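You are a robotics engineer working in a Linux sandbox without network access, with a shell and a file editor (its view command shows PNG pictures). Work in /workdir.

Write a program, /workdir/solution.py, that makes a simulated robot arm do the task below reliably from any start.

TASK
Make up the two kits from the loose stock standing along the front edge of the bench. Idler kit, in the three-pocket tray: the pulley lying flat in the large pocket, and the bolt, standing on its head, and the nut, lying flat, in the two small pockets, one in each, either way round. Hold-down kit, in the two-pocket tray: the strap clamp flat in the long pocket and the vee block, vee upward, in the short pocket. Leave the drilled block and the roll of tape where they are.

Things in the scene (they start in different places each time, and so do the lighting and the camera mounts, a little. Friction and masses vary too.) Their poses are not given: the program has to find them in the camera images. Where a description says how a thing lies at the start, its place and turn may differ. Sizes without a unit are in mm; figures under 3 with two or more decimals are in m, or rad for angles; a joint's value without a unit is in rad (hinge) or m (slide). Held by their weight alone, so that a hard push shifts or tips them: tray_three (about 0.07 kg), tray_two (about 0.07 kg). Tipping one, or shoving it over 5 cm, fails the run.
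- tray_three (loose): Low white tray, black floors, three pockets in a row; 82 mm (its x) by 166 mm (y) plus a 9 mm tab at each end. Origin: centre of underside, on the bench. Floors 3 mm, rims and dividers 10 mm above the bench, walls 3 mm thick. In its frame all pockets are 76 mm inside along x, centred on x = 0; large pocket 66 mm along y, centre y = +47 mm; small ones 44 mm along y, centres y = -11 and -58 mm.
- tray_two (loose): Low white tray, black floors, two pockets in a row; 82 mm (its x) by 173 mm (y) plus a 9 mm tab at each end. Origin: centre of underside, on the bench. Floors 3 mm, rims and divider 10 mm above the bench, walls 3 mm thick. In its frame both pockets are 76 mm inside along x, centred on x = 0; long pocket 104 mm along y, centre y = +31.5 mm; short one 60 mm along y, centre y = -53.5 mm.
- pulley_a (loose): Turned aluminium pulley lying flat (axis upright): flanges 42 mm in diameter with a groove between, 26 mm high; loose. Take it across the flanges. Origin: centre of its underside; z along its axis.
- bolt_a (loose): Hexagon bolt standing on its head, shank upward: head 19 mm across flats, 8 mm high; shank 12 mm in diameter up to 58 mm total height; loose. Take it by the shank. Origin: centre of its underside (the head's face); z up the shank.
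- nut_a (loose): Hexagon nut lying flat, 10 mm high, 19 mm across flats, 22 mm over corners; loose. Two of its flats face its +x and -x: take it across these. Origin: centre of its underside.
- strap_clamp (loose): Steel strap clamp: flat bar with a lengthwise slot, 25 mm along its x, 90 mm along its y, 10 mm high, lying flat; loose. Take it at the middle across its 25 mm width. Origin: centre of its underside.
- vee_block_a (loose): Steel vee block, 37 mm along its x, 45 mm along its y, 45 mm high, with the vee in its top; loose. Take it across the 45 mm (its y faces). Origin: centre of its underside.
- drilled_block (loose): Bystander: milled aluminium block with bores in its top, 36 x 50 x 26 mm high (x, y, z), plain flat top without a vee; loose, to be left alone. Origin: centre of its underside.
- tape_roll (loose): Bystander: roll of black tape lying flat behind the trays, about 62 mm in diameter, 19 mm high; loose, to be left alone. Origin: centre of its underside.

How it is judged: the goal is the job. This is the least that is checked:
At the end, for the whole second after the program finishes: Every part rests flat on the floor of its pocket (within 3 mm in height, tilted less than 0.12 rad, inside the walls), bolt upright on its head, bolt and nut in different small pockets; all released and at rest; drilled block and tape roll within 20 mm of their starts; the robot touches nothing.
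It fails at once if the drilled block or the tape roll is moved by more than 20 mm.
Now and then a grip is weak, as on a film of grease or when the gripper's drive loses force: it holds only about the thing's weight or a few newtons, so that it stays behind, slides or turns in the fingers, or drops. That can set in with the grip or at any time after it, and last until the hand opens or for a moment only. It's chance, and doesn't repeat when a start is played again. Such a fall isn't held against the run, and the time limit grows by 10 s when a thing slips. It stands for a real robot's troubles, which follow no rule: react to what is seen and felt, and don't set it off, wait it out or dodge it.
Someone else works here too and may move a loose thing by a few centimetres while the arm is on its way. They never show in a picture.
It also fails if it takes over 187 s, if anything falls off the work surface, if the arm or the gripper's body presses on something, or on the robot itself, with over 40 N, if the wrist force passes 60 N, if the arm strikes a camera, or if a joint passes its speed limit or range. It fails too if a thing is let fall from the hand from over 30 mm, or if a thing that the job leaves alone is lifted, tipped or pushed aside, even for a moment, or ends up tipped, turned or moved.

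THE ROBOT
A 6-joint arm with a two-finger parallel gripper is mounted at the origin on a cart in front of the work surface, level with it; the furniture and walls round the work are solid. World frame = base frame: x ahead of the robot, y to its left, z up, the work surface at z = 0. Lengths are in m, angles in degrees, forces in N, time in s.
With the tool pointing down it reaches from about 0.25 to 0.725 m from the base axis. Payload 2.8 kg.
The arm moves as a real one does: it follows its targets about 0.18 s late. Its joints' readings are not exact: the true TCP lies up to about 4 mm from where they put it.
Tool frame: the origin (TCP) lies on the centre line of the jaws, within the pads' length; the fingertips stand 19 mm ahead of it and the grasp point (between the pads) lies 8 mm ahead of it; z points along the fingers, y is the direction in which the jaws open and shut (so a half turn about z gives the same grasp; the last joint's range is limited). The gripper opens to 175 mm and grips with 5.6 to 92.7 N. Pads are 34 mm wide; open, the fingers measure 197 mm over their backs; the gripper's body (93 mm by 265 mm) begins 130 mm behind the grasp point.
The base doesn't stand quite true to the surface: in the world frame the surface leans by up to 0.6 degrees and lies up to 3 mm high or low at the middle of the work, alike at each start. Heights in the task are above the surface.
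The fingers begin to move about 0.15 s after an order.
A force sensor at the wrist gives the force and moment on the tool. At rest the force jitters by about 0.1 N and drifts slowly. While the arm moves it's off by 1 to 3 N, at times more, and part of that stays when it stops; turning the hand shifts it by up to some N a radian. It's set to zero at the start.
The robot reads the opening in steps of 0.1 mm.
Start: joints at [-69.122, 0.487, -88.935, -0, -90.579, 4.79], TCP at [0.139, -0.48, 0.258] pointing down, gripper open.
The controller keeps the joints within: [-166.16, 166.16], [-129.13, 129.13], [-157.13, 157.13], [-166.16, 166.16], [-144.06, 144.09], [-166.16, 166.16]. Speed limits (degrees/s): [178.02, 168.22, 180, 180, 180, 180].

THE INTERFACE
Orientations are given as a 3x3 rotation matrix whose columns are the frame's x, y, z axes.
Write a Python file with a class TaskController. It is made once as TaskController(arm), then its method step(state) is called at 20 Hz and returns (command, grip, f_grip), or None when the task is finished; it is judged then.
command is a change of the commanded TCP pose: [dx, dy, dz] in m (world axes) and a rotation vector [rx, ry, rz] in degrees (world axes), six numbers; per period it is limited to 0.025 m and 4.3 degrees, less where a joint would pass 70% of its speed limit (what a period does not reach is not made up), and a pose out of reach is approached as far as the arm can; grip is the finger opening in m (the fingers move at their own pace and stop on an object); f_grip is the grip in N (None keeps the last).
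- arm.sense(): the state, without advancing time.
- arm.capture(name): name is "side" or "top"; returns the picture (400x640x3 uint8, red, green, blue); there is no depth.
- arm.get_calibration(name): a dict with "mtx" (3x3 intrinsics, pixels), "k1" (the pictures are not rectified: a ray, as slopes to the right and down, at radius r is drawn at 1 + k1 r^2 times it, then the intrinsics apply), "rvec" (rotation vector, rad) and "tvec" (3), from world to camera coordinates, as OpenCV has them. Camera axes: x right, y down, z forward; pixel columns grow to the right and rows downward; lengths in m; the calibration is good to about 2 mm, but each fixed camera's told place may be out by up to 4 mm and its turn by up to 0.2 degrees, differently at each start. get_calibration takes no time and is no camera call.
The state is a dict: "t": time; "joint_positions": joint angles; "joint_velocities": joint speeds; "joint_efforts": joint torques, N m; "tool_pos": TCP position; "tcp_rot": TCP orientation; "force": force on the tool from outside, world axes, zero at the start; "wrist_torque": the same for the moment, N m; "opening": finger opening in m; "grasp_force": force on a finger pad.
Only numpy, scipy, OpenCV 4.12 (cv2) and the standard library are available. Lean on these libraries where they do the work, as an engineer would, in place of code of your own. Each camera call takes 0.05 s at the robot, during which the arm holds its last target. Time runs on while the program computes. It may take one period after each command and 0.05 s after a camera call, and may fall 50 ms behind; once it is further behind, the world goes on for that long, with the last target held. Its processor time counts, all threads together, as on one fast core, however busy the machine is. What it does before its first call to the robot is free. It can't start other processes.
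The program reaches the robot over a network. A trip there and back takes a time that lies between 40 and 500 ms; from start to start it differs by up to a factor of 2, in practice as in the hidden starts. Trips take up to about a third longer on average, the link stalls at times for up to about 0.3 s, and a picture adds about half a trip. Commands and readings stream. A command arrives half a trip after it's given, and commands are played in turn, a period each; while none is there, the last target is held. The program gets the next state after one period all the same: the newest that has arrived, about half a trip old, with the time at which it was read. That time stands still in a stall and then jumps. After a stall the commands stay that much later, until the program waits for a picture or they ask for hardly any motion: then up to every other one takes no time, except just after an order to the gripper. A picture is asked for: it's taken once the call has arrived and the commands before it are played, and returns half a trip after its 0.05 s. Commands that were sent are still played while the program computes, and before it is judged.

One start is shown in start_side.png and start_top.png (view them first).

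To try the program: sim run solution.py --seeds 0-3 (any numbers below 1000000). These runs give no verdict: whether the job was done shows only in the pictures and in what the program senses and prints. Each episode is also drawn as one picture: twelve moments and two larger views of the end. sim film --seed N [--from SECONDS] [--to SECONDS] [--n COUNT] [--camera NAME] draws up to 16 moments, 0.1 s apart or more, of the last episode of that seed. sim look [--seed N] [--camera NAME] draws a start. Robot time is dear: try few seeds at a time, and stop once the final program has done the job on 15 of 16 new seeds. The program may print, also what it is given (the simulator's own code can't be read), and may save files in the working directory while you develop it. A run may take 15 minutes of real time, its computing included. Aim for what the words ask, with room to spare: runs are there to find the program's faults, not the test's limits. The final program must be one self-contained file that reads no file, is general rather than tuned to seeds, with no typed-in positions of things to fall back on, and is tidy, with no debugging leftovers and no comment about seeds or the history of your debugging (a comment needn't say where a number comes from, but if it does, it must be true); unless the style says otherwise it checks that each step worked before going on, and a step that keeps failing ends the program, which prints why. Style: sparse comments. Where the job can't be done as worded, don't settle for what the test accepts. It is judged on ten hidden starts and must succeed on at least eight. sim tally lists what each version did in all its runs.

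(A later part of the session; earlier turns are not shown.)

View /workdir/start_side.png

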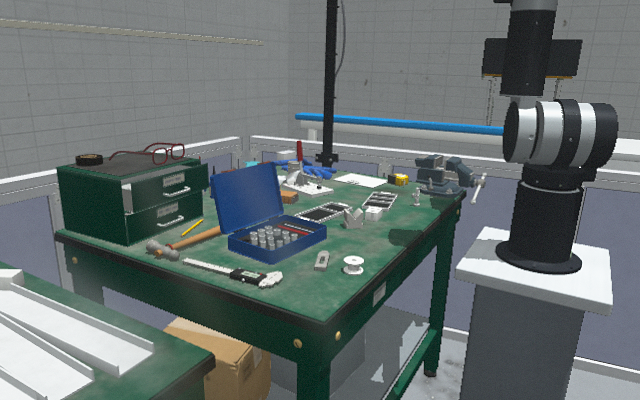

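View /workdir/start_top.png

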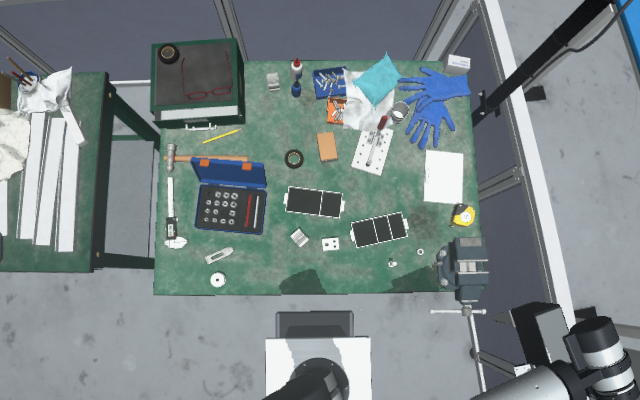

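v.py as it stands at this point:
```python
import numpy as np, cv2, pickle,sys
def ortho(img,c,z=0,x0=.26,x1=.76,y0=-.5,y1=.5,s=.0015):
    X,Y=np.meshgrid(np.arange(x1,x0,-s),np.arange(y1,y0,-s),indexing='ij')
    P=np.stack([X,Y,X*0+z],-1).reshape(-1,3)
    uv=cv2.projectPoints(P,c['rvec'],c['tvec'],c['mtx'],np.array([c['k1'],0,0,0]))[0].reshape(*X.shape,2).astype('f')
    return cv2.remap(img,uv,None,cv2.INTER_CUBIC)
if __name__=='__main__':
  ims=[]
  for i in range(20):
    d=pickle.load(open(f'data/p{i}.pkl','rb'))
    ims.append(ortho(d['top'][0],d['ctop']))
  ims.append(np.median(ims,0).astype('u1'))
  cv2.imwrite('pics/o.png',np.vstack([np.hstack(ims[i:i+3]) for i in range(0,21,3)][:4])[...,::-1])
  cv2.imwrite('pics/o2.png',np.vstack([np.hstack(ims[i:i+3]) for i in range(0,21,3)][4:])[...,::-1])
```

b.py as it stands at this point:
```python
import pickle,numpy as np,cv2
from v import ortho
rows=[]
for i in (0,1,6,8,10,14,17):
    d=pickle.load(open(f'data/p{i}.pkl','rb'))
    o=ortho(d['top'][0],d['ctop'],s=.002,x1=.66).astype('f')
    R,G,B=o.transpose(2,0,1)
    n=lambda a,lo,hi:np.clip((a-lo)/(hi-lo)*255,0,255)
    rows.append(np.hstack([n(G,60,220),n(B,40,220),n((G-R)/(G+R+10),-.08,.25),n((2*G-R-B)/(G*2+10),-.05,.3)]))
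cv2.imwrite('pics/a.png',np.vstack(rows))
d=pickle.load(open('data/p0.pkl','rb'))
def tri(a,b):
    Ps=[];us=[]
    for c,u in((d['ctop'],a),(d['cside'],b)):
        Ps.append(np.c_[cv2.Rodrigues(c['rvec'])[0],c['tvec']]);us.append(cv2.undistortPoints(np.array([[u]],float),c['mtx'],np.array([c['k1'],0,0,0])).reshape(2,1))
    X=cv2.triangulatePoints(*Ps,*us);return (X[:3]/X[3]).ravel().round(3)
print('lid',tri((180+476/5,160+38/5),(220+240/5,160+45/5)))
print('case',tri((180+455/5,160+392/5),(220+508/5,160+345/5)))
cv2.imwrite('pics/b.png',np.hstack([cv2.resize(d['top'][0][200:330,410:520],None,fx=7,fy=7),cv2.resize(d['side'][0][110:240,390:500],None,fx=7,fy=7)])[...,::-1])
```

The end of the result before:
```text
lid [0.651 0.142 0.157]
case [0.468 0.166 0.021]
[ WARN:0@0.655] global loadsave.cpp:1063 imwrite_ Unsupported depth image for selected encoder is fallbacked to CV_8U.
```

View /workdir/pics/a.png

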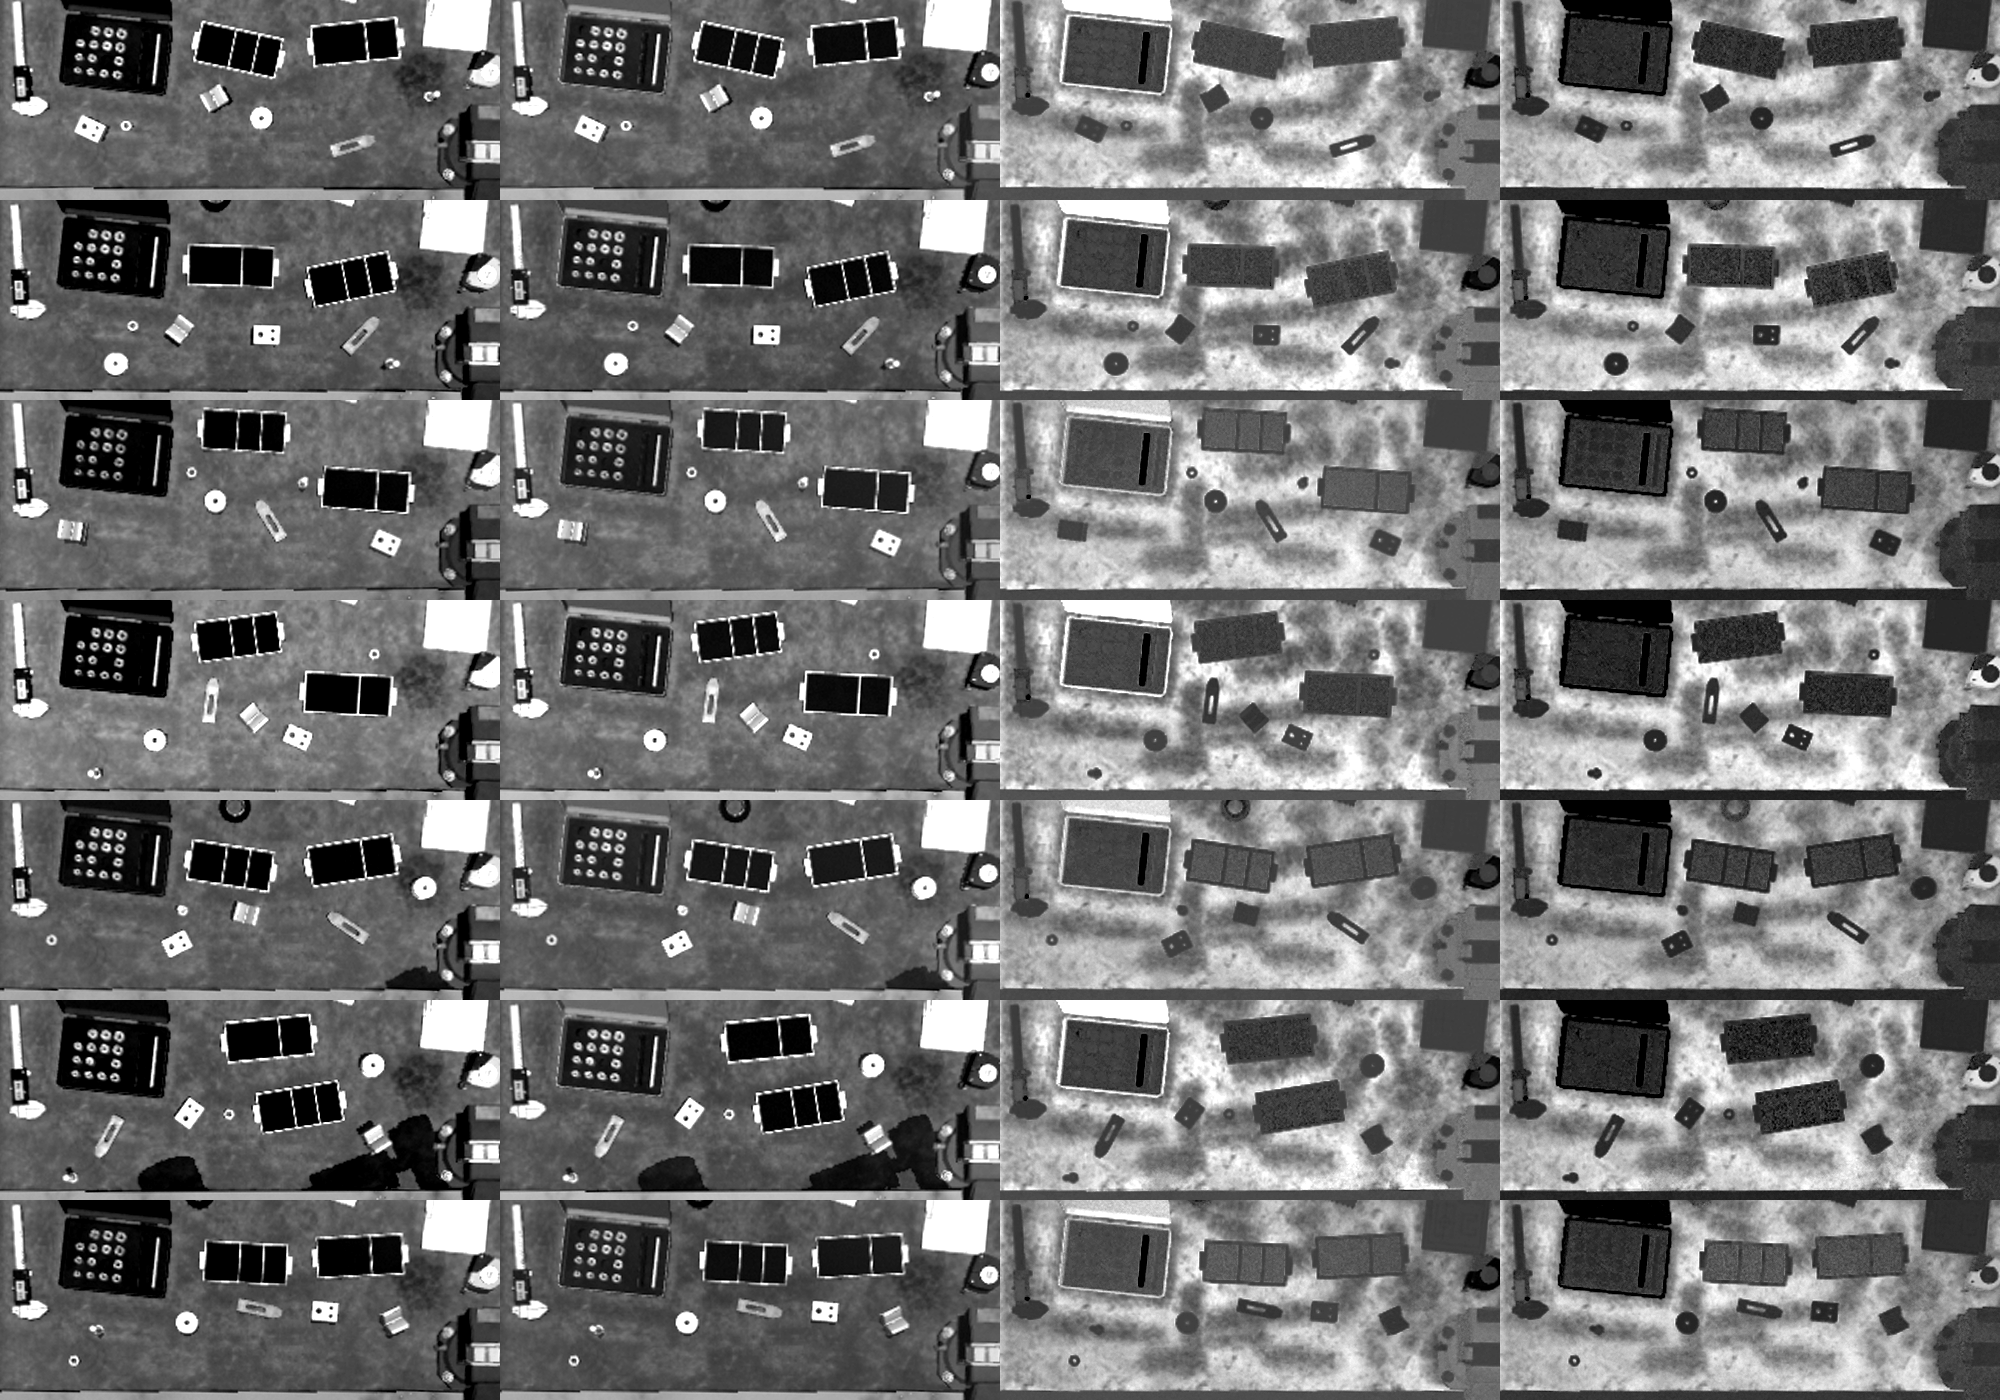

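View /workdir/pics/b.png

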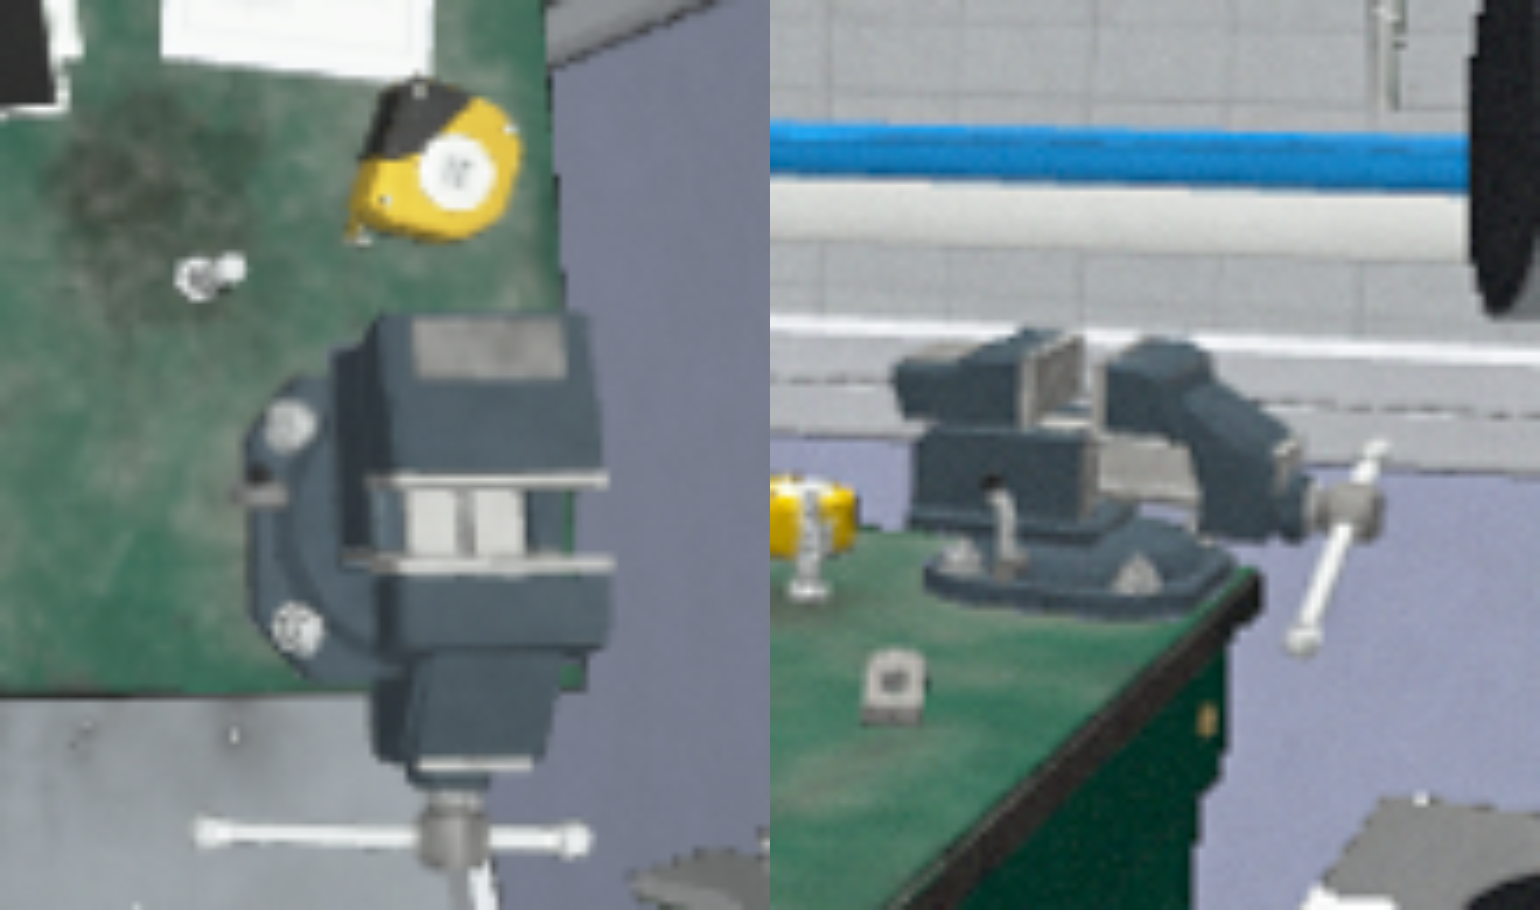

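```bash
cd /workdir; cat > vision.py <<'E'
"""Makes up the idler kit and the hold-down kit from the loose stock on the bench."""
from dataclasses import dataclass

import cv2
import numpy as np
from scipy import ndimage
from scipy.optimize import linear_sum_assignment, minimize
from scipy.spatial.transform import Rotation

cv2.setNumThreads(1)
MM = 1e-3


# ---------------------------------------------------------------- geometry

def turn(angle):
    c, s = np.cos(angle), np.sin(angle)
    return np.array([[c, -s], [s, c]])


def wrap(angle, period=2 * np.pi):
    return (angle + period / 2) % period - period / 2


def rect(size_x, size_y, x=0, y=0):
    return np.array([[-1, -1], [1, -1], [1, 1], [-1, 1]]) * [size_x / 2, size_y / 2] + [x, y]


def ring(radius, x=0, y=0, corners=16):
    a = (np.arange(corners) + 0.5) * 2 * np.pi / corners
    return radius * np.c_[np.cos(a), np.sin(a)] + [x, y]


def solid(outline, *heights):
    """Corners, in m, of an outline in mm that is drawn at each of the heights."""
    return np.vstack([np.c_[outline, np.broadcast_to(z, len(outline))] for z in heights]) * MM


def placed(points, pose, lift=0.0):
    """Points of a thing's frame in the world; a pose is (x, y, yaw)."""
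    return np.c_[points[:, :2] @ turn(pose[2]).T + pose[:2], points[:, 2] + lift]


def laid_down(points):
    return np.c_[points[:, 2] - 29 * MM, points[:, 1], 8 * MM - points[:, 0]]


def grow(mask, pixels):
    kernel = cv2.getStructuringElement(cv2.MORPH_ELLIPSE, (2 * pixels + 1,) * 2)
    return cv2.dilate(mask.astype(np.uint8), kernel) > 0


class Shape:
    """Convex pieces in drawing order, each with the number of its shade; None is a hole."""

    def __init__(self, symmetry, *pieces):
        self.symmetry = np.radians(symmetry)
        self.shades = [shade for shade, _ in pieces]
        self.points = np.vstack([corners for _, corners in pieces])
        ends = np.cumsum([len(corners) for _, corners in pieces])
        self.slices = [slice(a, b) for a, b in zip(np.r_[0, ends], ends)]
        self.height = self.points[:, 2].max()
        self.span = np.ptp(self.points, axis=0)
        self.radius = np.linalg.norm(self.points[:, :2], axis=1).max()


def tray_shape(length, pockets):
    return Shape(360, (0, solid(rect(36, length + 18), 8)), (0, solid(rect(82, length), 10)),
                 *[(1, solid(rect(76, size, 0, y), 10)) for y, size in pockets])


HEXAGON = ring(11, corners=6)
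CLAMP_OUTLINE = np.array([[-12.5, -45], [12.5, -45], [12.5, 27], [6, 45], [-6, 45], [-12.5, 27]])
POCKETS = {"tray_three": [(47, 66), (-11, 44), (-58, 44)], "tray_two": [(31.5, 104), (-53.5, 60)]}
TRAYS = {"tray_three": tray_shape(166, POCKETS["tray_three"]),
         "tray_two": tray_shape(173, POCKETS["tray_two"])}
SHAPES = {
    "pulley": Shape(1, (1, solid(ring(21), 0, 3)), (0, solid(ring(21), 26)), (None, solid(ring(4), 26))),
    "bolt": Shape(60, (1, solid(HEXAGON, 0, 8)), (0, solid(HEXAGON, 8)),
                  (2, solid(ring(6, corners=8), 8, 58)), (3, solid(ring(6, corners=8), 58))),
    "nut": Shape(60, (1, solid(HEXAGON, 0, 10)), (0, solid(HEXAGON, 10)), (None, solid(ring(5), 10))),
    "clamp": Shape(360, (1, solid(CLAMP_OUTLINE, 0, 10)), (0, solid(CLAMP_OUTLINE, 10)),
                   (None, solid(rect(10, 38, 0, -6), 10))),
    "vee": Shape(180, (1, solid(rect(37, 45), 0, 30)),
                 (1, solid(rect(37, 6, 0, 19.5), 0, 45)), (1, solid(rect(37, 6, 0, -19.5), 0, 45)),
                 (2, solid(rect(37, 17, 0, 8.5), [28, 28, 45, 45])),
                 (3, solid(rect(37, 17, 0, -8.5), [45, 45, 28, 28])),
                 (0, solid(rect(37, 6, 0, 19.5), 45)), (0, solid(rect(37, 6, 0, -19.5), 45))),
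    "block": Shape(360, (1, solid(rect(36, 50), 0, 26)), (0, solid(rect(36, 50), 26)),
                   (2, solid(ring(5.5, 0, 11), 26)), (2, solid(ring(4, 8, -12), 26)),
                   (2, solid(ring(4, -8, -12), 26))),
}
FALLEN_BOLT = Shape(360, (1, laid_down(solid(HEXAGON, 0, 8))),
                    (0, laid_down(solid(ring(6, corners=8), 8, 58))))


# ---------------------------------------------------------------- vision

class Camera:
    SUBPIXELS = 4

    def __init__(self, calibration):
        self.mtx = np.asarray(calibration["mtx"], float)
        self.k1 = float(calibration["k1"])
        self.rot = cv2.Rodrigues(np.asarray(calibration["rvec"], float))[0]
        self.tvec = np.asarray(calibration["tvec"], float).ravel()
        self.centre = -self.rot.T @ self.tvec

    def project(self, points):
        p = points @ self.rot.T + self.tvec
        ray = p[:, :2] / p[:, 2:]
        ray *= 1 + self.k1 * (ray ** 2).sum(1, keepdims=True)
        return ray * self.mtx.diagonal()[:2] + self.mtx[:2, 2]

    def on_plane(self, pixels, z):
        pixels = np.asarray(pixels, float).reshape(-1, 1, 2)
        slopes = cv2.undistortPoints(pixels, self.mtx, np.array([self.k1, 0, 0, 0]))[:, 0]
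        rays = np.c_[slopes, np.ones(len(slopes))] @ self.rot
        return self.centre[:2] + rays[:, :2] * (z - self.centre[2]) / rays[:, 2:]

    def outline_mask(self, points):
        mask = np.zeros((400, 640), np.uint8)
        cv2.fillConvexPoly(mask, cv2.convexHull(np.int32(np.round(self.project(points) * 16))), 1, shift=4)
        return mask > 0

    def render(self, shape, pose, lift, window):
        """The share of each pixel of a window that each of the four shades covers."""
        rows, cols = window
        size = cols.stop - cols.start, rows.stop - rows.start
        n = self.SUBPIXELS
        pixels = self.project(placed(shape.points, pose, lift)) - [cols.start, rows.start]
        pixels = np.int32(np.round(((pixels + 0.5) * n - 0.5) * 16))
        canvas = np.zeros((size[1] * n, size[0] * n, 4), np.uint8)
        for shade, piece in zip(shape.shades, shape.slices):
            colour = [255 * (shade == k) for k in range(4)]
            cv2.fillConvexPoly(canvas, cv2.convexHull(pixels[piece]), colour, shift=4)
        cover = cv2.resize(canvas, size, interpolation=cv2.INTER_AREA).astype(np.float32) / 255
        return cv2.GaussianBlur(cover, (3, 3), 0.5)


@dataclass
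class Sighting:
    shape: Shape
    pose: np.ndarray
    lift: float
    misfit: float

    @property
    def corners(self):
        return placed(self.shape.points, self.pose, self.lift)


def window_round(mask, margin):
    x, y, w, h = cv2.boundingRect(mask.astype(np.uint8))
    return (slice(max(y - margin, 0), min(y + h + margin, mask.shape[0])),
            slice(max(x - margin, 0), min(x + w + margin, mask.shape[1])))


def blobs(mask, least, most):
    count, labels, stats, _ = cv2.connectedComponentsWithStats(mask.astype(np.uint8))
    return [labels == k for k in range(1, count) if least <= stats[k, cv2.CC_STAT_AREA] <= most]


def greenness(image):
    r, g, b = cv2.split(image.astype(np.float32))
    return (2 * g - r - b) / (2 * g + 10)


def refine(cost, pose, shape, evaluations):
    scale = np.array([2 * MM, 2 * MM, min(2.5 * MM / shape.radius, 0.3)])
    result = minimize(lambda u: cost(pose + u * scale), np.zeros(3), method="Nelder-Mead",
                      options={"initial_simplex": np.vstack([np.eye(3), -np.ones(3)]) * 0.7,
                               "maxfev": evaluations, "xatol": 0.05, "fatol": np.inf})
    return result.fun, pose + result.x * scale


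class Patch:
    """A blob and its surroundings, to be explained as a grey shape on the inpainted background."""
    MIX = np.array([[1 / 3, 1 / 3, 1 / 3], [-1.5, 1.5, 0]], np.float32)

    def __init__(self, view, blob):
        self.camera = view.camera
        self.window = window_round(blob, 7)
        self.pixels = np.argwhere(blob)[:, ::-1]
        self.lift = 3 * MM if view.tray_mask[blob].mean() > 0.5 else 0.0
        blob, rims, image = blob[self.window], view.rims[self.window], view.image[self.window]
        hull = cv2.fillConvexPoly(np.zeros(blob.shape, np.uint8),
                                  cv2.convexHull(np.int32(np.argwhere(blob)[:, ::-1])), 1)
        behind = cv2.inpaint(np.ascontiguousarray(image), np.uint8(grow(hull, 3) | rims), 2, cv2.INPAINT_TELEA)
        behind[view.tray_mask[self.window]] = view.floor_colour
        self.used = ~rims.ravel()
        self.seen = image.reshape(-1, 3)[self.used] @ self.MIX.T
        self.behind = behind.reshape(-1, 3)[self.used] @ self.MIX.T
        metal = np.median(image[blob] @ self.MIX.T, axis=0)
        self.tint = metal / metal[0]
        self.dimmest = metal[0] * np.array([0.8, 0.3, 0.3, 0.5])
        self.contrast = ((self.seen - self.behind)[grow(hull, 1).ravel()[self.used]] ** 2).sum()
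        self.baseline = ((self.seen - self.behind) ** 2).sum()

    def misfit(self, shape, pose):
        """0 for a shape that explains the blob fully, 1 for one that explains none of it."""
        cover = self.camera.render(shape, pose, self.lift, self.window).reshape(-1, 4)[self.used]
        rest = self.seen - self.behind * (1 - cover.sum(1, keepdims=True))
        shades = np.linalg.solve(cover.T @ cover + 0.01 * np.eye(4), cover.T @ rest[:, 0])
        rest -= np.outer(cover @ np.clip(shades, self.dimmest, 270), self.tint)
        return 1 + ((rest ** 2).sum() - self.baseline) / self.contrast

    def fit(self, shape):
        """The best pose of a shape, or None if the blob's size rules it out."""
        points = self.camera.on_plane(self.pixels, self.lift + 0.6 * shape.height)
        centre, sides, angle = cv2.minAreaRect(np.float32(points))
        if not 0.5 * shape.span[:2].max() < max(sides) + 3 * MM < 1.2 * np.linalg.norm(shape.span):
            return None
        step = np.radians(15 if shape.symmetry < np.pi / 2 else 90)
        starts = [np.r_[centre, np.radians(angle) + a] for a in np.arange(0, shape.symmetry - 1e-6, step)]
        cost = lambda pose: self.misfit(shape, pose)
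        tries = [refine(cost, pose, shape, 20) for pose in sorted(starts, key=cost)[:2]]
        misfit, pose = min(tries, key=lambda t: t[0])
        return Sighting(shape, pose, self.lift, misfit)

    def polish(self, seen):
        misfit, pose = refine(lambda p: self.misfit(seen.shape, p), seen.pose, seen.shape, 80)
        return Sighting(seen.shape, pose, self.lift, misfit)


class TopView:
    """One picture from above, and the trays and parts found in it."""
    WORST_FIT = 0.55

    def __init__(self, camera, image, reach, clutter=None):
        self.camera, self.image = camera, image
        self.green = greenness(cv2.GaussianBlur(image, (0, 0), 1))
        sure = cv2.morphologyEx(np.uint8((self.green > 0.1) & reach), cv2.MORPH_OPEN, np.ones((3, 3)))
        bench = cv2.findNonZero(np.uint8(sum(blobs(sure, 400, np.inf))))
        self.bench = cv2.fillConvexPoly(np.zeros_like(sure), cv2.convexHull(bench), 1) > 0
        self.level = np.median(image[..., 1][sure > 0])
        self.tray_mask, self.rims = np.zeros_like(reach), np.zeros_like(reach)
        self.floor_colour = np.zeros(3)
        self.things = {}
        self.find_trays()
        self.find_parts(np.zeros_like(reach) if clutter is None else clutter)

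    def fit_tray(self, shape, blob):
        window = window_round(blob, 6)
        grey = self.image[window][..., 1].ravel().astype(np.float32)

        def cost(pose):
            cover = self.camera.render(shape, pose, 0, window).reshape(-1, 4)[:, :2]
            drawn = self.level + cover @ (np.array([1.8, 0.3]) * self.level - self.level)
            return np.hypot(grey - drawn, 30).mean() / self.level

        points = self.camera.on_plane(np.argwhere(blob)[:, ::-1], 8 * MM)
        centre, sides, angle = cv2.minAreaRect(np.float32(points))
        if not (60 * MM < min(sides) < 100 * MM and 135 * MM < max(sides) < 195 * MM):
            return None
        yaw = np.radians(angle) + (np.pi / 2 if sides[0] > sides[1] else 0)
        tries = [refine(cost, np.r_[centre, yaw + flip], shape, 12) for flip in (0, np.pi)]
        return cost, *min(tries, key=lambda t: t[0])

    def find_trays(self):
        black = (self.image.max(2) < 0.6 * self.level) & (self.green < 0.07) & self.bench
        black = cv2.morphologyEx(np.uint8(black), cv2.MORPH_OPEN, np.ones((2, 2)), anchor=(0, 0))
        black = np.roll(black, (1, 1), (0, 1))
        candidates = blobs(cv2.morphologyEx(black, cv2.MORPH_CLOSE, np.ones((4, 4))), 500, 2000)
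        fits = [[self.fit_tray(shape, blob) for blob in candidates] for shape in TRAYS.values()]
        costs = np.array([[fit[1] if fit else 9 for fit in row] for row in fits])
        for i, j in zip(*linear_sum_assignment(costs)):
            if fits[i][j]:
                name, (cost, _, pose) = list(TRAYS)[i], fits[i][j]
                misfit, pose = refine(cost, pose, TRAYS[name], 70)
                self.add_tray(name, Sighting(TRAYS[name], pose, 0.0, misfit))

    def add_tray(self, name, tray):
        self.things[name] = tray
        outline = self.camera.outline_mask(tray.corners)
        window = window_round(outline, 3)
        cover = self.camera.render(tray.shape, tray.pose, 0, window)
        self.rims[window] |= grow(cover[..., 0] > 0.3, 1)
        self.tray_mask[window] |= cover[..., 1] > 0.5
        self.floor_colour = np.median(self.image[self.tray_mask], axis=0)

    def find_parts(self, clutter):
        grey = self.image[..., 1].copy()
        grey[self.tray_mask | self.rims | ~self.bench] = self.level
        around = cv2.medianBlur(grey, 31).astype(np.float32)
        around[self.tray_mask] = 0.6 * self.level
        grey = self.image[..., 1]
        metal = (grey > 1.15 * around) & (greenness(self.image) < 0.06) & self.bench & ~self.rims & ~clutter
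        metal = cv2.morphologyEx(np.uint8(metal), cv2.MORPH_CLOSE, np.ones((3, 3)))
        ground = (self.green > 0.04) | self.tray_mask | self.rims
        patches = [Patch(self, blob) for blob in blobs(metal, 12, 420)
                   if ground[grow(blob, 4) & ~grow(blob, 2)].mean() > 0.6]
        fits = [[patch.fit(shape) for patch in patches] for shape in SHAPES.values()]
        row = list(SHAPES).index("bolt")
        for j, patch in enumerate(patches):
            standing, fallen = fits[row][j], patch.fit(FALLEN_BOLT)
            if fallen and (not standing or fallen.misfit < standing.misfit):
                fits[row][j] = fallen
        costs = np.array([[min(fit.misfit, 1) if fit else 1 for fit in row] for row in fits])
        self.costs = costs
        for i, j in zip(*linear_sum_assignment(costs)):
            if fits[i][j]:
                seen = patches[j].polish(fits[i][j])
                if seen.misfit < self.WORST_FIT:
                    self.things[list(SHAPES)[i]] = seen
E
cat > tv.py <<'E'
import pickle,time,sys
from vision import *
np.set_printoptions(precision=2,suppress=True,linewidth=200)
def reach(cam): return cam.outline_mask(solid(rect(520,1000,500,0),0))
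def tile(cam,img,s,Z=8,r=20):
    c=np.int32(cam.project(s.corners).mean(0)); o=c-r
    t=cv2.resize(img[o[1]:o[1]+2*r,o[0]:o[0]+2*r],None,fx=Z,fy=Z,interpolation=cv2.INTER_CUBIC)
    px=(cam.project(s.corners)-o+.5)*Z
    for sl,sh in zip(s.shape.slices,s.shape.shades):
        if sh!=1 or s.shape in TRAYS.values(): cv2.polylines(t,[cv2.convexHull(np.int32(px[sl]))],True,(255,0,0),1)
    return t
if __name__=='__main__':
  rows=[]
  for i in range(20):
    d=pickle.load(open(f'data/p{i}.pkl','rb')); cam=Camera(d['ctop'])
    t=time.process_time(); v=TopView(cam,d['top'][0],reach(cam)); t=time.process_time()-t
    print(i,round(t,2),v.costs.shape[1],{k:round(float(s.misfit),2) for k,s in v.things.items()},np.sort(v.costs,1)[:,1])
    rows.append(np.hstack([cv2.resize(tile(cam,v.image,v.things[k],8,36 if k in TRAYS else 17 if k=='clamp' else 12),(200,200),interpolation=cv2.INTER_AREA) if k in v.things else np.zeros((200,200,3),'u1') for k in [*TRAYS,*SHAPES]]))
  cv2.imwrite('pics/a.png',np.vstack(rows[:8])[...,::-1]);cv2.imwrite('pics/b.png',np.vstack(rows[10:18])[...,::-1])
E
OMP_NUM_THREADS=1 python3 tv.py
```

View /workdir/pics/b.png

```text
0 1.5 11 {'tray_three': 0.3, 'tray_two': 0.31, 'pulley': 0.02, 'bolt': 0.08, 'nut': 0.05, 'clamp': 0.05, 'vee': 0.05, 'block': 0.01} [0.26 0.14 0.45 0.32 0.08 0.06]
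1 1.34 12 {'tray_three': 0.31, 'tray_two': 0.31, 'pulley': 0.01, 'bolt': 0.07, 'nut': 0.07, 'clamp': 0.04, 'vee': 0.04, 'block': 0.02} [0.19 0.15 0.3  0.54 0.09 0.07]
2 1.1 10 {'tray_three': 0.28, 'tray_two': 0.29, 'pulley': 0.02, 'bolt': 0.11, 'nut': 0.09, 'clamp': 0.13, 'vee': 0.04, 'block': 0.03} [0.09 0.14 0.37 0.35 0.15 0.1 ]
3 1.32 12 {'tray_three': 0.31, 'tray_two': 0.3, 'pulley': 0.01, 'bolt': 0.06, 'nut': 0.05, 'clamp': 0.05, 'vee': 0.01, 'block': 0.02} [0.3  0.13 0.25 0.45 0.07 0.07]
4 1.21 12 {'tray_three': 0.25, 'tray_two': 0.24, 'pulley': 0.03, 'bolt': 0.04, 'nut': 0.11, 'clamp': 0.05, 'vee': 0.05, 'block': 0.02} [0.04 0.17 0.17 0.46 0.1  0.08]
5 1.33 12 {'tray_three': 0.25, 'tray_two': 0.25, 'pulley': 0.03, 'bolt': 0.06, 'nut': 0.07, 'clamp': 0.04, 'vee': -0.0, 'block': 0.02} [0.12 0.14 0.27 0.4  0.1  0.06]
6 1.16 11 {'tray_three': 0.29, 'tray_two': 0.3, 'pulley': 0.03, 'bolt': 0.06, 'nut': 0.08, 'clamp': 0.08, 'vee': 0.05, 'block': 0.01} [0.21 0.17 0.26 0.44 0.09 0.05]
7 1.28 11 {'tray_three': 0.29, 'tray_two': 0.28, 'pulley': 0.02, 'bolt': 0.06, 'nut': 0.1, 'clamp': 0.11, 'vee': 0.02, 'block': 0.02} [0.19 0.19 0.33 0.53 0.08 0.06]
8 1.35 12 {'tray_three': 0.25, 'tray_two': 0.25, 'pulley': 0.03, 'bolt': 0.06, 'nut': 0.06, 'clamp': 0.1, 'vee': 0.04, 'block': 0.04} [0.1  0.3  0.33 0.4  0.09 0.07]
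9 1.15 11 {'tray_three': 0.28, 'tray_two': 0.28, 'pulley': 0.03, 'bolt': 0.08, 'nut': 0.05, 'clamp': 0.07, 'vee': 0.01, 'block': 0.03} [0.1  0.23 0.29 0.41 0.06 0.03]
10 1.33 11 {'tray_three': 0.32, 'tray_two': 0.32, 'pulley': 0.02, 'bolt': 0.04, 'nut': 0.05, 'clamp': 0.06, 'vee': 0.05, 'block': 0.02} [0.17 0.18 0.19 0.48 0.08 0.07]
11 1.07 11 {'tray_three': 0.32, 'tray_two': 0.31, 'pulley': 0.01, 'bolt': 0.09, 'nut': -0.06, 'clamp': 0.11, 'vee': 0.02, 'block': 0.02} [0.19 0.11 0.11 0.4  0.09 0.09]
12 1.23 11 {'tray_three': 0.29, 'tray_two': 0.27, 'pulley': 0.02, 'bolt': 0.05, 'nut': 0.07, 'clamp': 0.05, 'vee': -0.01, 'block': 0.02} [0.14 0.13 0.37 0.54 0.09 0.07]
13 1.23 11 {'tray_three': 0.33, 'tray_two': 0.31, 'pulley': 0.02, 'bolt': 0.05, 'nut': 0.1, 'clamp': 0.05, 'vee': 0.03, 'block': 0.02} [0.31 0.27 0.24 0.44 0.09 0.06]
14 1.24 11 {'tray_three': 0.31, 'tray_two': 0.31, 'pulley': 0.03, 'bolt': 0.07, 'nut': 0.09, 'clamp': 0.05, 'vee': 0.01, 'block': 0.03} [0.16 0.15 0.42 0.54 0.09 0.07]
15 1.27 13 {'tray_three': 0.25, 'tray_two': 0.27, 'pulley': 0.04, 'bolt': 0.09, 'nut': 0.08, 'clamp': 0.07, 'vee': 0.0, 'block': 0.06} [0.1  0.1  0.16 0.55 0.09 0.07]
16 1.25 12 {'tray_three': 0.27, 'tray_two': 0.26, 'pulley': 0.02, 'bolt': 0.06, 'nut': 0.06, 'clamp': 0.07, 'vee': 0.02, 'block': 0.02} [0.17 0.2  0.25 0.44 0.09 0.06]
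17 1.47 14 {'tray_three': 0.33, 'tray_two': 0.34, 'pulley': 0.02, 'bolt': 0.1, 'nut': 0.06, 'clamp': 0.06, 'vee': 0.03, 'block': 0.02} [0.26 0.12 0.24 0.44 0.08 0.07]
18 1.32 13 {'tray_three': 0.3, 'tray_two': 0.3, 'pulley': 0.01, 'bolt': 0.01, 'nut': 0.09, 'clamp': 0.08, 'vee': 0.04, 'block': 0.03} [0.16 0.19 0.49 0.39 0.08 0.05]
19 1.37 11 {'tray_three': 0.31, 'tray_two': 0.32, 'pulley': 0.02, 'bolt': 0.11, 'nut': 0.05, 'clamp': 0.08, 'vee': 0.03, 'block': 0.02} [0.16 0.22 0.3  0.56 0.08 0.06]
```

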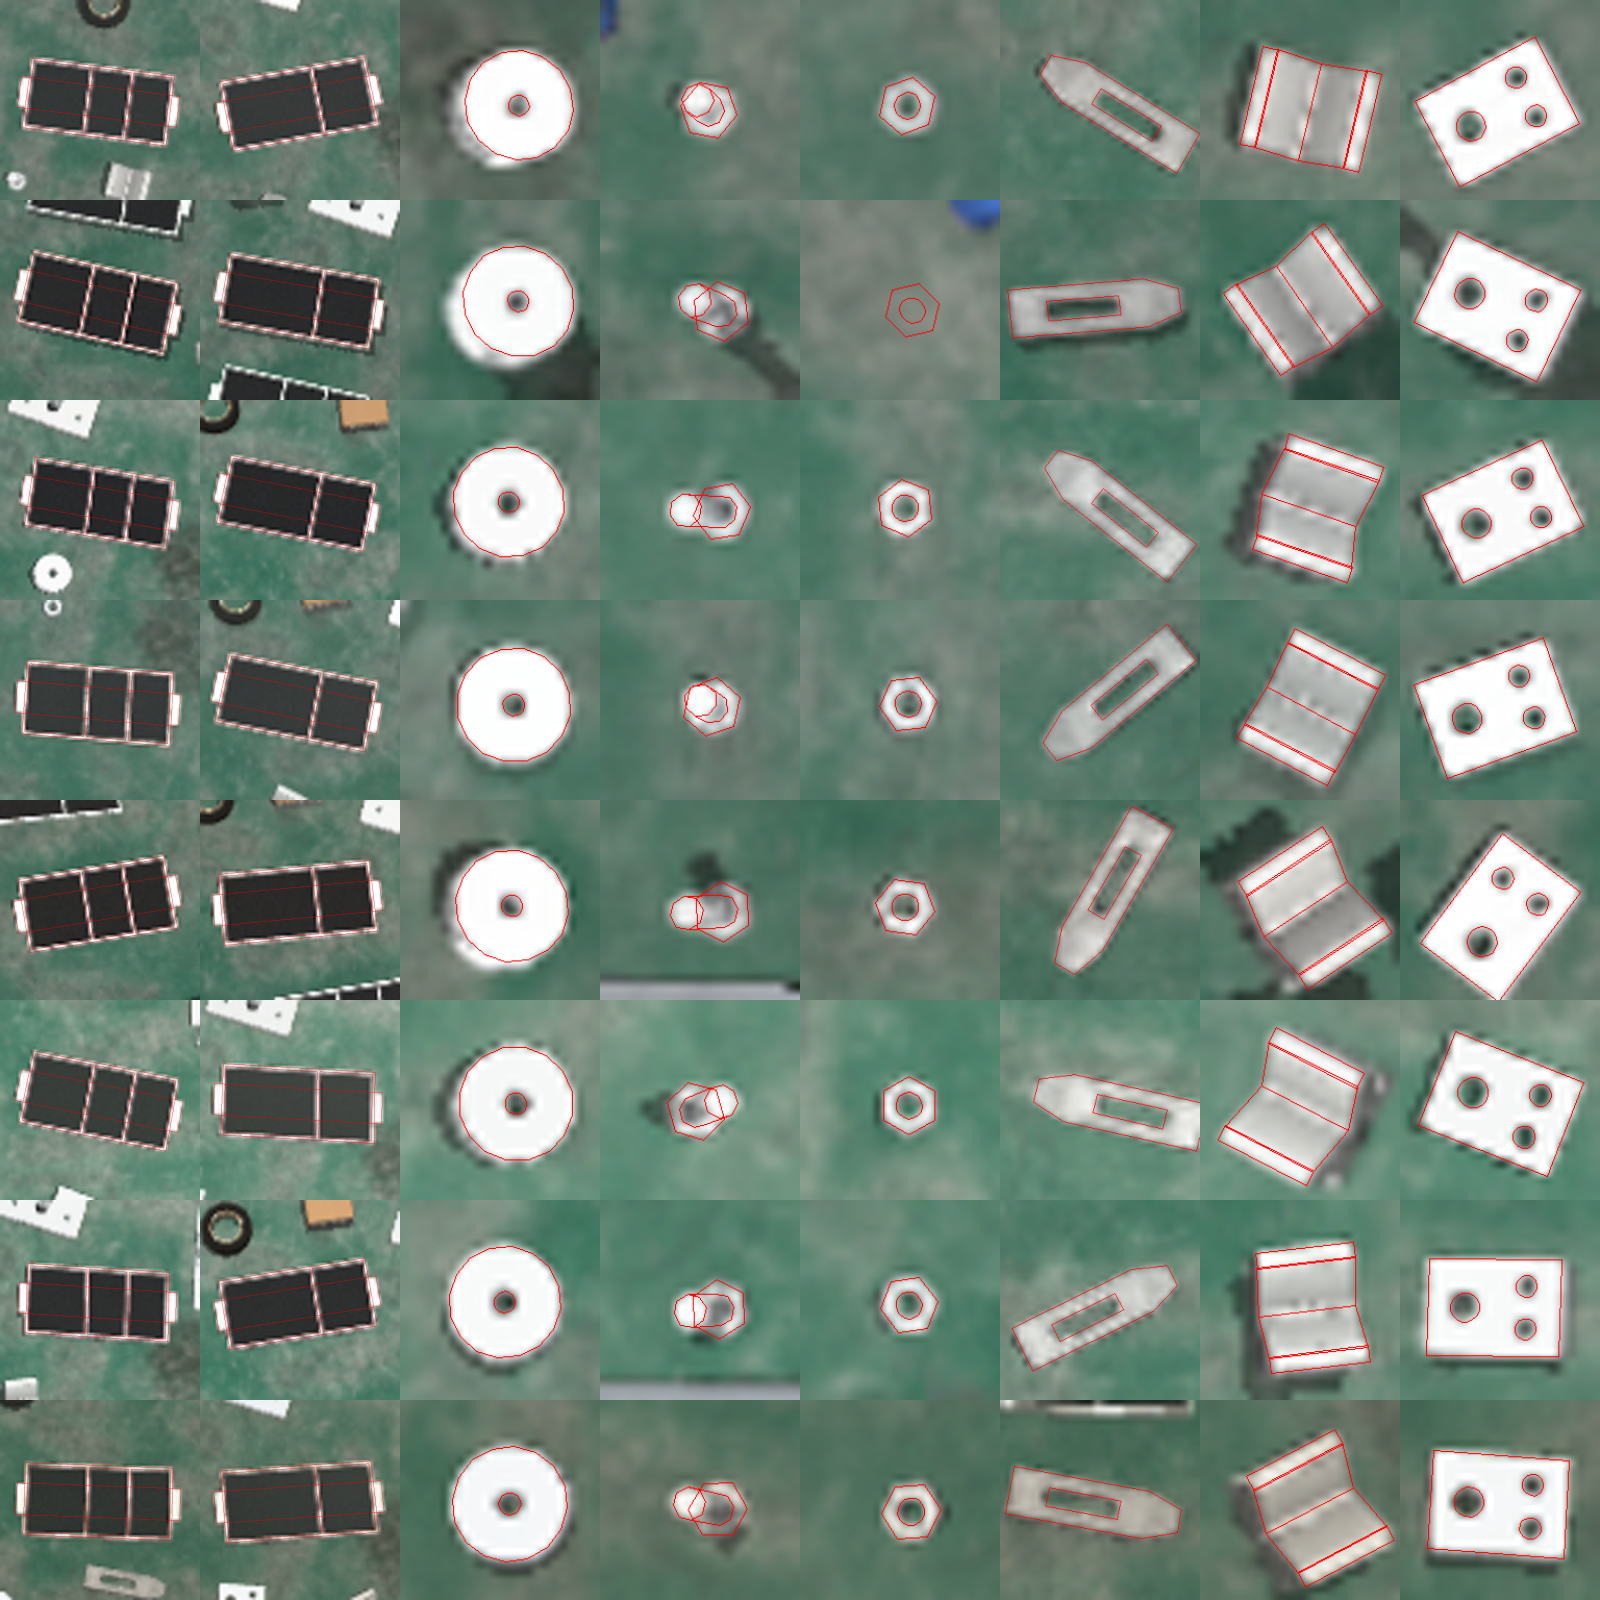

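```bash
cd /workdir; python3 - <<'E'
s=open('vision.py').read()
s=s.replace('''        self.contrast = ((self.seen - self.behind)[grow(hull, 1).ravel()[self.used]] ** 2).sum()
        self.baseline = ((self.seen - self.behind) ** 2).sum()
''','''        self.inside = grow(hull, 1).ravel()[self.used]
        self.unexplained = ((self.seen - self.behind) ** 2).sum(1)
        self.contrast = self.unexplained[self.inside].sum()
        self.faintness = (0.15 * self.behind[self.inside, 0].mean()) ** 2 / self.unexplained[self.inside].mean()
''')
s=s.replace('''        return 1 + ((rest ** 2).sum() - self.baseline) / self.contrast
''','''        rest = (rest ** 2).sum(1)
        spill = np.maximum(rest - self.unexplained, 0)
        return np.where(self.inside, rest, spill).sum() / self.contrast
''')
s=s.replace('''(2, solid(ring(5.5, 0, 11), 26)), (2, solid(ring(4, 8, -12), 26)),
                   (2, solid(ring(4, -8, -12), 26))),''','''(None, solid(ring(5.5, 0, 11), 26)), (None, solid(ring(4, 8, -12), 26)),
                   (None, solid(ring(4, -8, -12), 26))),''')
s=s.replace("self.costs = costs","self.costs = costs; self.patches=patches")
open('vision.py','w').write(s)
E
cat > tv2.py <<'E'
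from tv import *
for i in (0,4,8,11,15,17,18):
    d=pickle.load(open(f'data/p{i}.pkl','rb')); cam=Camera(d['ctop'])
    v=TopView(cam,d['top'][0],reach(cam)); print(i)
    for p,c in zip(v.patches,v.costs.T): print('  ',cam.on_plane(p.pixels,0).mean(0),len(p.pixels),'faint %.2f'%p.faintness,c)
E
OMP_NUM_THREADS=1 python3 tv2.py
```

```text
0
   [0.73 0.47] 100 faint 0.05 [1.   0.48 1.   0.35 0.58 0.57]
   [ 0.74 -0.04] 224 faint 0.05 [0.35 0.51 1.   0.58 0.09 0.12]
   [0.59 0.46] 205 faint 0.04 [1. 1. 1. 1. 1. 1.]
   [ 0.51 -0.48] 59 faint 0.10 [0.42 0.49 0.47 1.   0.83 0.8 ]
   [0.46 0.07] 179 faint 0.04 [0.35 0.63 1.   0.65 0.05 0.21]
   [ 0.47 -0.36] 48 faint 0.03 [0.83 0.09 0.46 1.   0.63 1.  ]
   [0.45 0.44] 183 faint 0.03 [0.36 0.44 1.   0.55 0.3  0.37]
   [ 0.42 -0.02] 165 faint 0.02 [0.02 0.69 1.   0.59 0.15 0.36]
   [0.4  0.32] 207 faint 0.02 [0.26 0.57 1.   0.54 0.1  0.02]
   [0.41 0.25] 38 faint 0.06 [1.   0.14 0.06 1.   1.   1.  ]
   [ 0.37 -0.2 ] 182 faint 0.04 [1.   1.   1.   0.06 1.   1.  ]
4
   [ 0.73 -0.04] 240 faint 0.04 [0.35 0.57 1.   0.58 0.1  0.15]
   [0.72 0.47] 108 faint 0.08 [1.   1.   1.   0.49 0.72 1.  ]
   [0.59 0.46] 216 faint 0.05 [1. 1. 1. 1. 1. 1.]
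   [ 0.56 -0.15] 165 faint 0.05 [0.38 0.54 1.   0.62 0.07 0.18]
   [ 0.52 -0.21] 41 faint 0.12 [0.91 0.18 0.56 1.   1.   1.  ]
   [ 0.51 -0.48] 71 faint 0.10 [0.16 0.42 1.   1.   0.37 0.4 ]
   [0.51 0.06] 148 faint 0.02 [0.03 0.65 1.   1.   0.18 0.36]
   [0.48 0.46] 19 faint 0.07 [1.   0.19 0.3  1.   1.   1.  ]
   [0.44 0.44] 176 faint 0.05 [0.38 0.46 1.   0.54 0.36 0.38]
   [0.43 0.01] 29 faint 0.09 [0.9  0.17 0.11 1.   0.85 1.  ]
   [0.4  0.35] 190 faint 0.03 [0.25 0.63 1.   0.54 0.12 0.03]
   [0.38 0.23] 194 faint 0.07 [1.   1.   1.   0.05 1.   1.  ]
8
   [ 0.74 -0.04] 239 faint 0.04 [0.36 0.55 1.   0.58 0.09 0.14]
   [0.72 0.47] 102 faint 0.06 [1.   1.   1.   0.41 0.69 1.  ]
   [0.59 0.46] 208 faint 0.05 [1. 1. 1. 1. 1. 1.]
   [ 0.55 -0.25] 30 faint 0.05 [1.   0.3  0.07 1.   1.   1.  ]
   [ 0.51 -0.48] 65 faint 0.13 [0.24 0.41 0.42 1.   0.59 0.56]
   [0.46 0.08] 165 faint 0.06 [1.  1.  1.  0.1 1.  1. ]
   [0.49 0.46] 24 faint 0.03 [0.59 0.4  0.45 1.   0.61 0.74]
   [ 0.43 -0.01] 173 faint 0.06 [0.37 0.55 1.   0.62 0.06 0.21]
   [0.44 0.44] 182 faint 0.05 [0.4  0.46 1.   0.53 0.31 0.39]
   [ 0.39 -0.1 ] 183 faint 0.03 [0.42 0.59 1.   0.77 0.17 0.04]
   [0.38 0.19] 155 faint 0.03 [0.03 0.69 1.   1.   0.19 0.36]
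   [0.31 0.31] 36 faint 0.03 [1.   0.08 0.34 1.   1.   1.  ]
11
   [0.72 0.47] 103 faint 0.05 [1.   1.   1.   0.41 0.69 1.  ]
   [ 0.7  -0.32] 12 faint 9.58 [1.   0.68 0.46 1.   1.   1.  ]
   [0.58 0.46] 211 faint 0.04 [1. 1. 1. 1. 1. 1.]
   [ 0.55 -0.29] 176 faint 0.01 [0.01 0.57 1.   0.58 0.13 0.26]
   [0.52 0.08] 173 faint 0.02 [0.29 0.61 1.   0.6  0.03 0.15]
   [ 0.51 -0.48] 64 faint 0.06 [0.33 0.45 1.   1.   0.66 0.64]
   [0.44 0.44] 186 faint 0.03 [0.43 0.46 1.   0.54 0.38 0.44]
   [0.44 0.1 ] 35 faint 0.06 [0.9  0.18 0.11 1.   1.   1.  ]
   [0.42 0.28] 39 faint 0.04 [1.   0.09 0.37 1.   0.9  1.  ]
   [0.37 0.22] 217 faint 0.02 [0.31 0.59 1.   0.57 0.09 0.02]
   [ 0.39 -0.25] 187 faint 0.06 [1.   1.   1.   0.12 1.   1.  ]
15
   [ 0.73 -0.04] 246 faint 0.05 [0.35 0.57 1.   0.59 0.09 0.14]
   [0.71 0.47] 65 faint 0.10 [0.58 0.47 1.   0.71 0.78 0.75]
   [0.59 0.47] 224 faint 0.05 [1. 1. 1. 1. 1. 1.]
   [ 0.51 -0.47] 81 faint 0.12 [0.17 0.42 0.43 1.   0.34 0.38]
   [0.52 0.12] 31 faint 0.04 [1.   0.19 0.09 1.   1.   1.  ]
   [0.48 0.46] 19 faint 0.05 [1.   0.29 0.34 1.   1.   1.  ]
   [ 0.44 -0.16] 156 faint 0.03 [0.04 0.69 1.   0.56 0.18 0.31]
   [0.44 0.44] 186 faint 0.05 [0.36 0.45 1.   0.55 0.29 0.36]
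   [ 0.41 -0.23] 34 faint 0.06 [1.   0.11 0.31 1.   1.   1.  ]
   [ 0.4 -0.4] 38 faint 0.08 [0.99 0.17 0.24 1.   1.   1.  ]
   [0.38 0.26] 182 faint 0.08 [1.   1.   1.   0.07 1.   1.  ]
   [0.36 0.42] 181 faint 0.05 [0.29 0.56 1.   0.59 0.02 0.15]
   [0.35 0.01] 188 faint 0.03 [0.44 0.59 1.   0.74 0.2  0.06]
17
   [ 0.73 -0.04] 262 faint 0.04 [0.34 0.59 1.   0.53 0.08 0.14]
   [0.72 0.47] 116 faint 0.10 [1.   1.   1.   0.45 0.74 1.  ]
   [0.59 0.46] 220 faint 0.04 [1. 1. 1. 1. 1. 1.]
   [ 0.51 -0.48] 74 faint 0.06 [0.35 0.43 0.46 1.   0.6  0.62]
   [ 0.44 -0.02] 172 faint 0.06 [1.   1.   1.   0.06 1.   1.  ]
   [ 0.44 -0.15] 203 faint 0.02 [0.34 0.6  1.   0.56 0.13 0.02]
   [ 0.42 -0.29] 183 faint 0.04 [0.34 0.59 1.   0.6  0.06 0.2 ]
   [ 0.43 -0.47] 72 faint 0.14 [0.36 0.25 1.   1.   0.4  0.44]
   [0.44 0.44] 178 faint 0.03 [0.37 0.44 1.   0.53 0.31 0.38]
   [0.42 0.13] 163 faint 0.02 [0.02 0.68 1.   0.66 0.18 0.36]
   [ 0.4 -0.4] 43 faint 0.06 [0.7  0.16 0.25 1.   0.69 1.  ]
   [0.4  0.31] 43 faint 0.06 [0.89 0.11 0.47 1.   0.97 0.99]
   [0.34 0.35] 36 faint 0.03 [1.   0.22 0.07 1.   1.   1.  ]
   [ 0.31 -0.39] 40 faint 0.05 [1.   0.15 0.29 1.   1.   1.  ]
18
   [ 0.73 -0.04] 234 faint 0.05 [0.34 0.54 1.   0.57 0.09 0.12]
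   [0.71 0.48] 69 faint 0.09 [0.56 0.43 1.   0.63 0.74 0.72]
   [0.72 0.43] 41 faint 0.05 [0.82 0.13 1.   0.77 1.   0.95]
   [0.59 0.47] 210 faint 0.04 [1. 1. 1. 1. 1. 1.]
   [ 0.58 -0.35] 114 faint 0.09 [1.   1.   1.   0.55 0.24 1.  ]
   [ 0.51 -0.26] 161 faint 0.07 [1.   1.   1.   0.08 1.   1.  ]
   [ 0.52 -0.47] 92 faint 0.05 [0.19 0.44 0.49 1.   0.38 0.42]
   [0.49 0.07] 152 faint 0.01 [0.02 0.64 1.   1.   0.15 0.35]
   [0.44 0.44] 175 faint 0.03 [0.39 0.46 1.   0.54 0.35 0.39]
   [0.39 0.02] 193 faint 0.02 [0.34 0.57 1.   0.68 0.12 0.03]
   [0.39 0.34] 30 faint 0.05 [1.   0.19 0.54 1.   0.88 1.  ]
   [ 0.36 -0.24] 195 faint 0.03 [0.3  0.55 1.   0.66 0.04 0.12]
   [0.37 0.25] 35 faint 0.05 [1.   0.22 0.09 1.   1.   1.  ]
```

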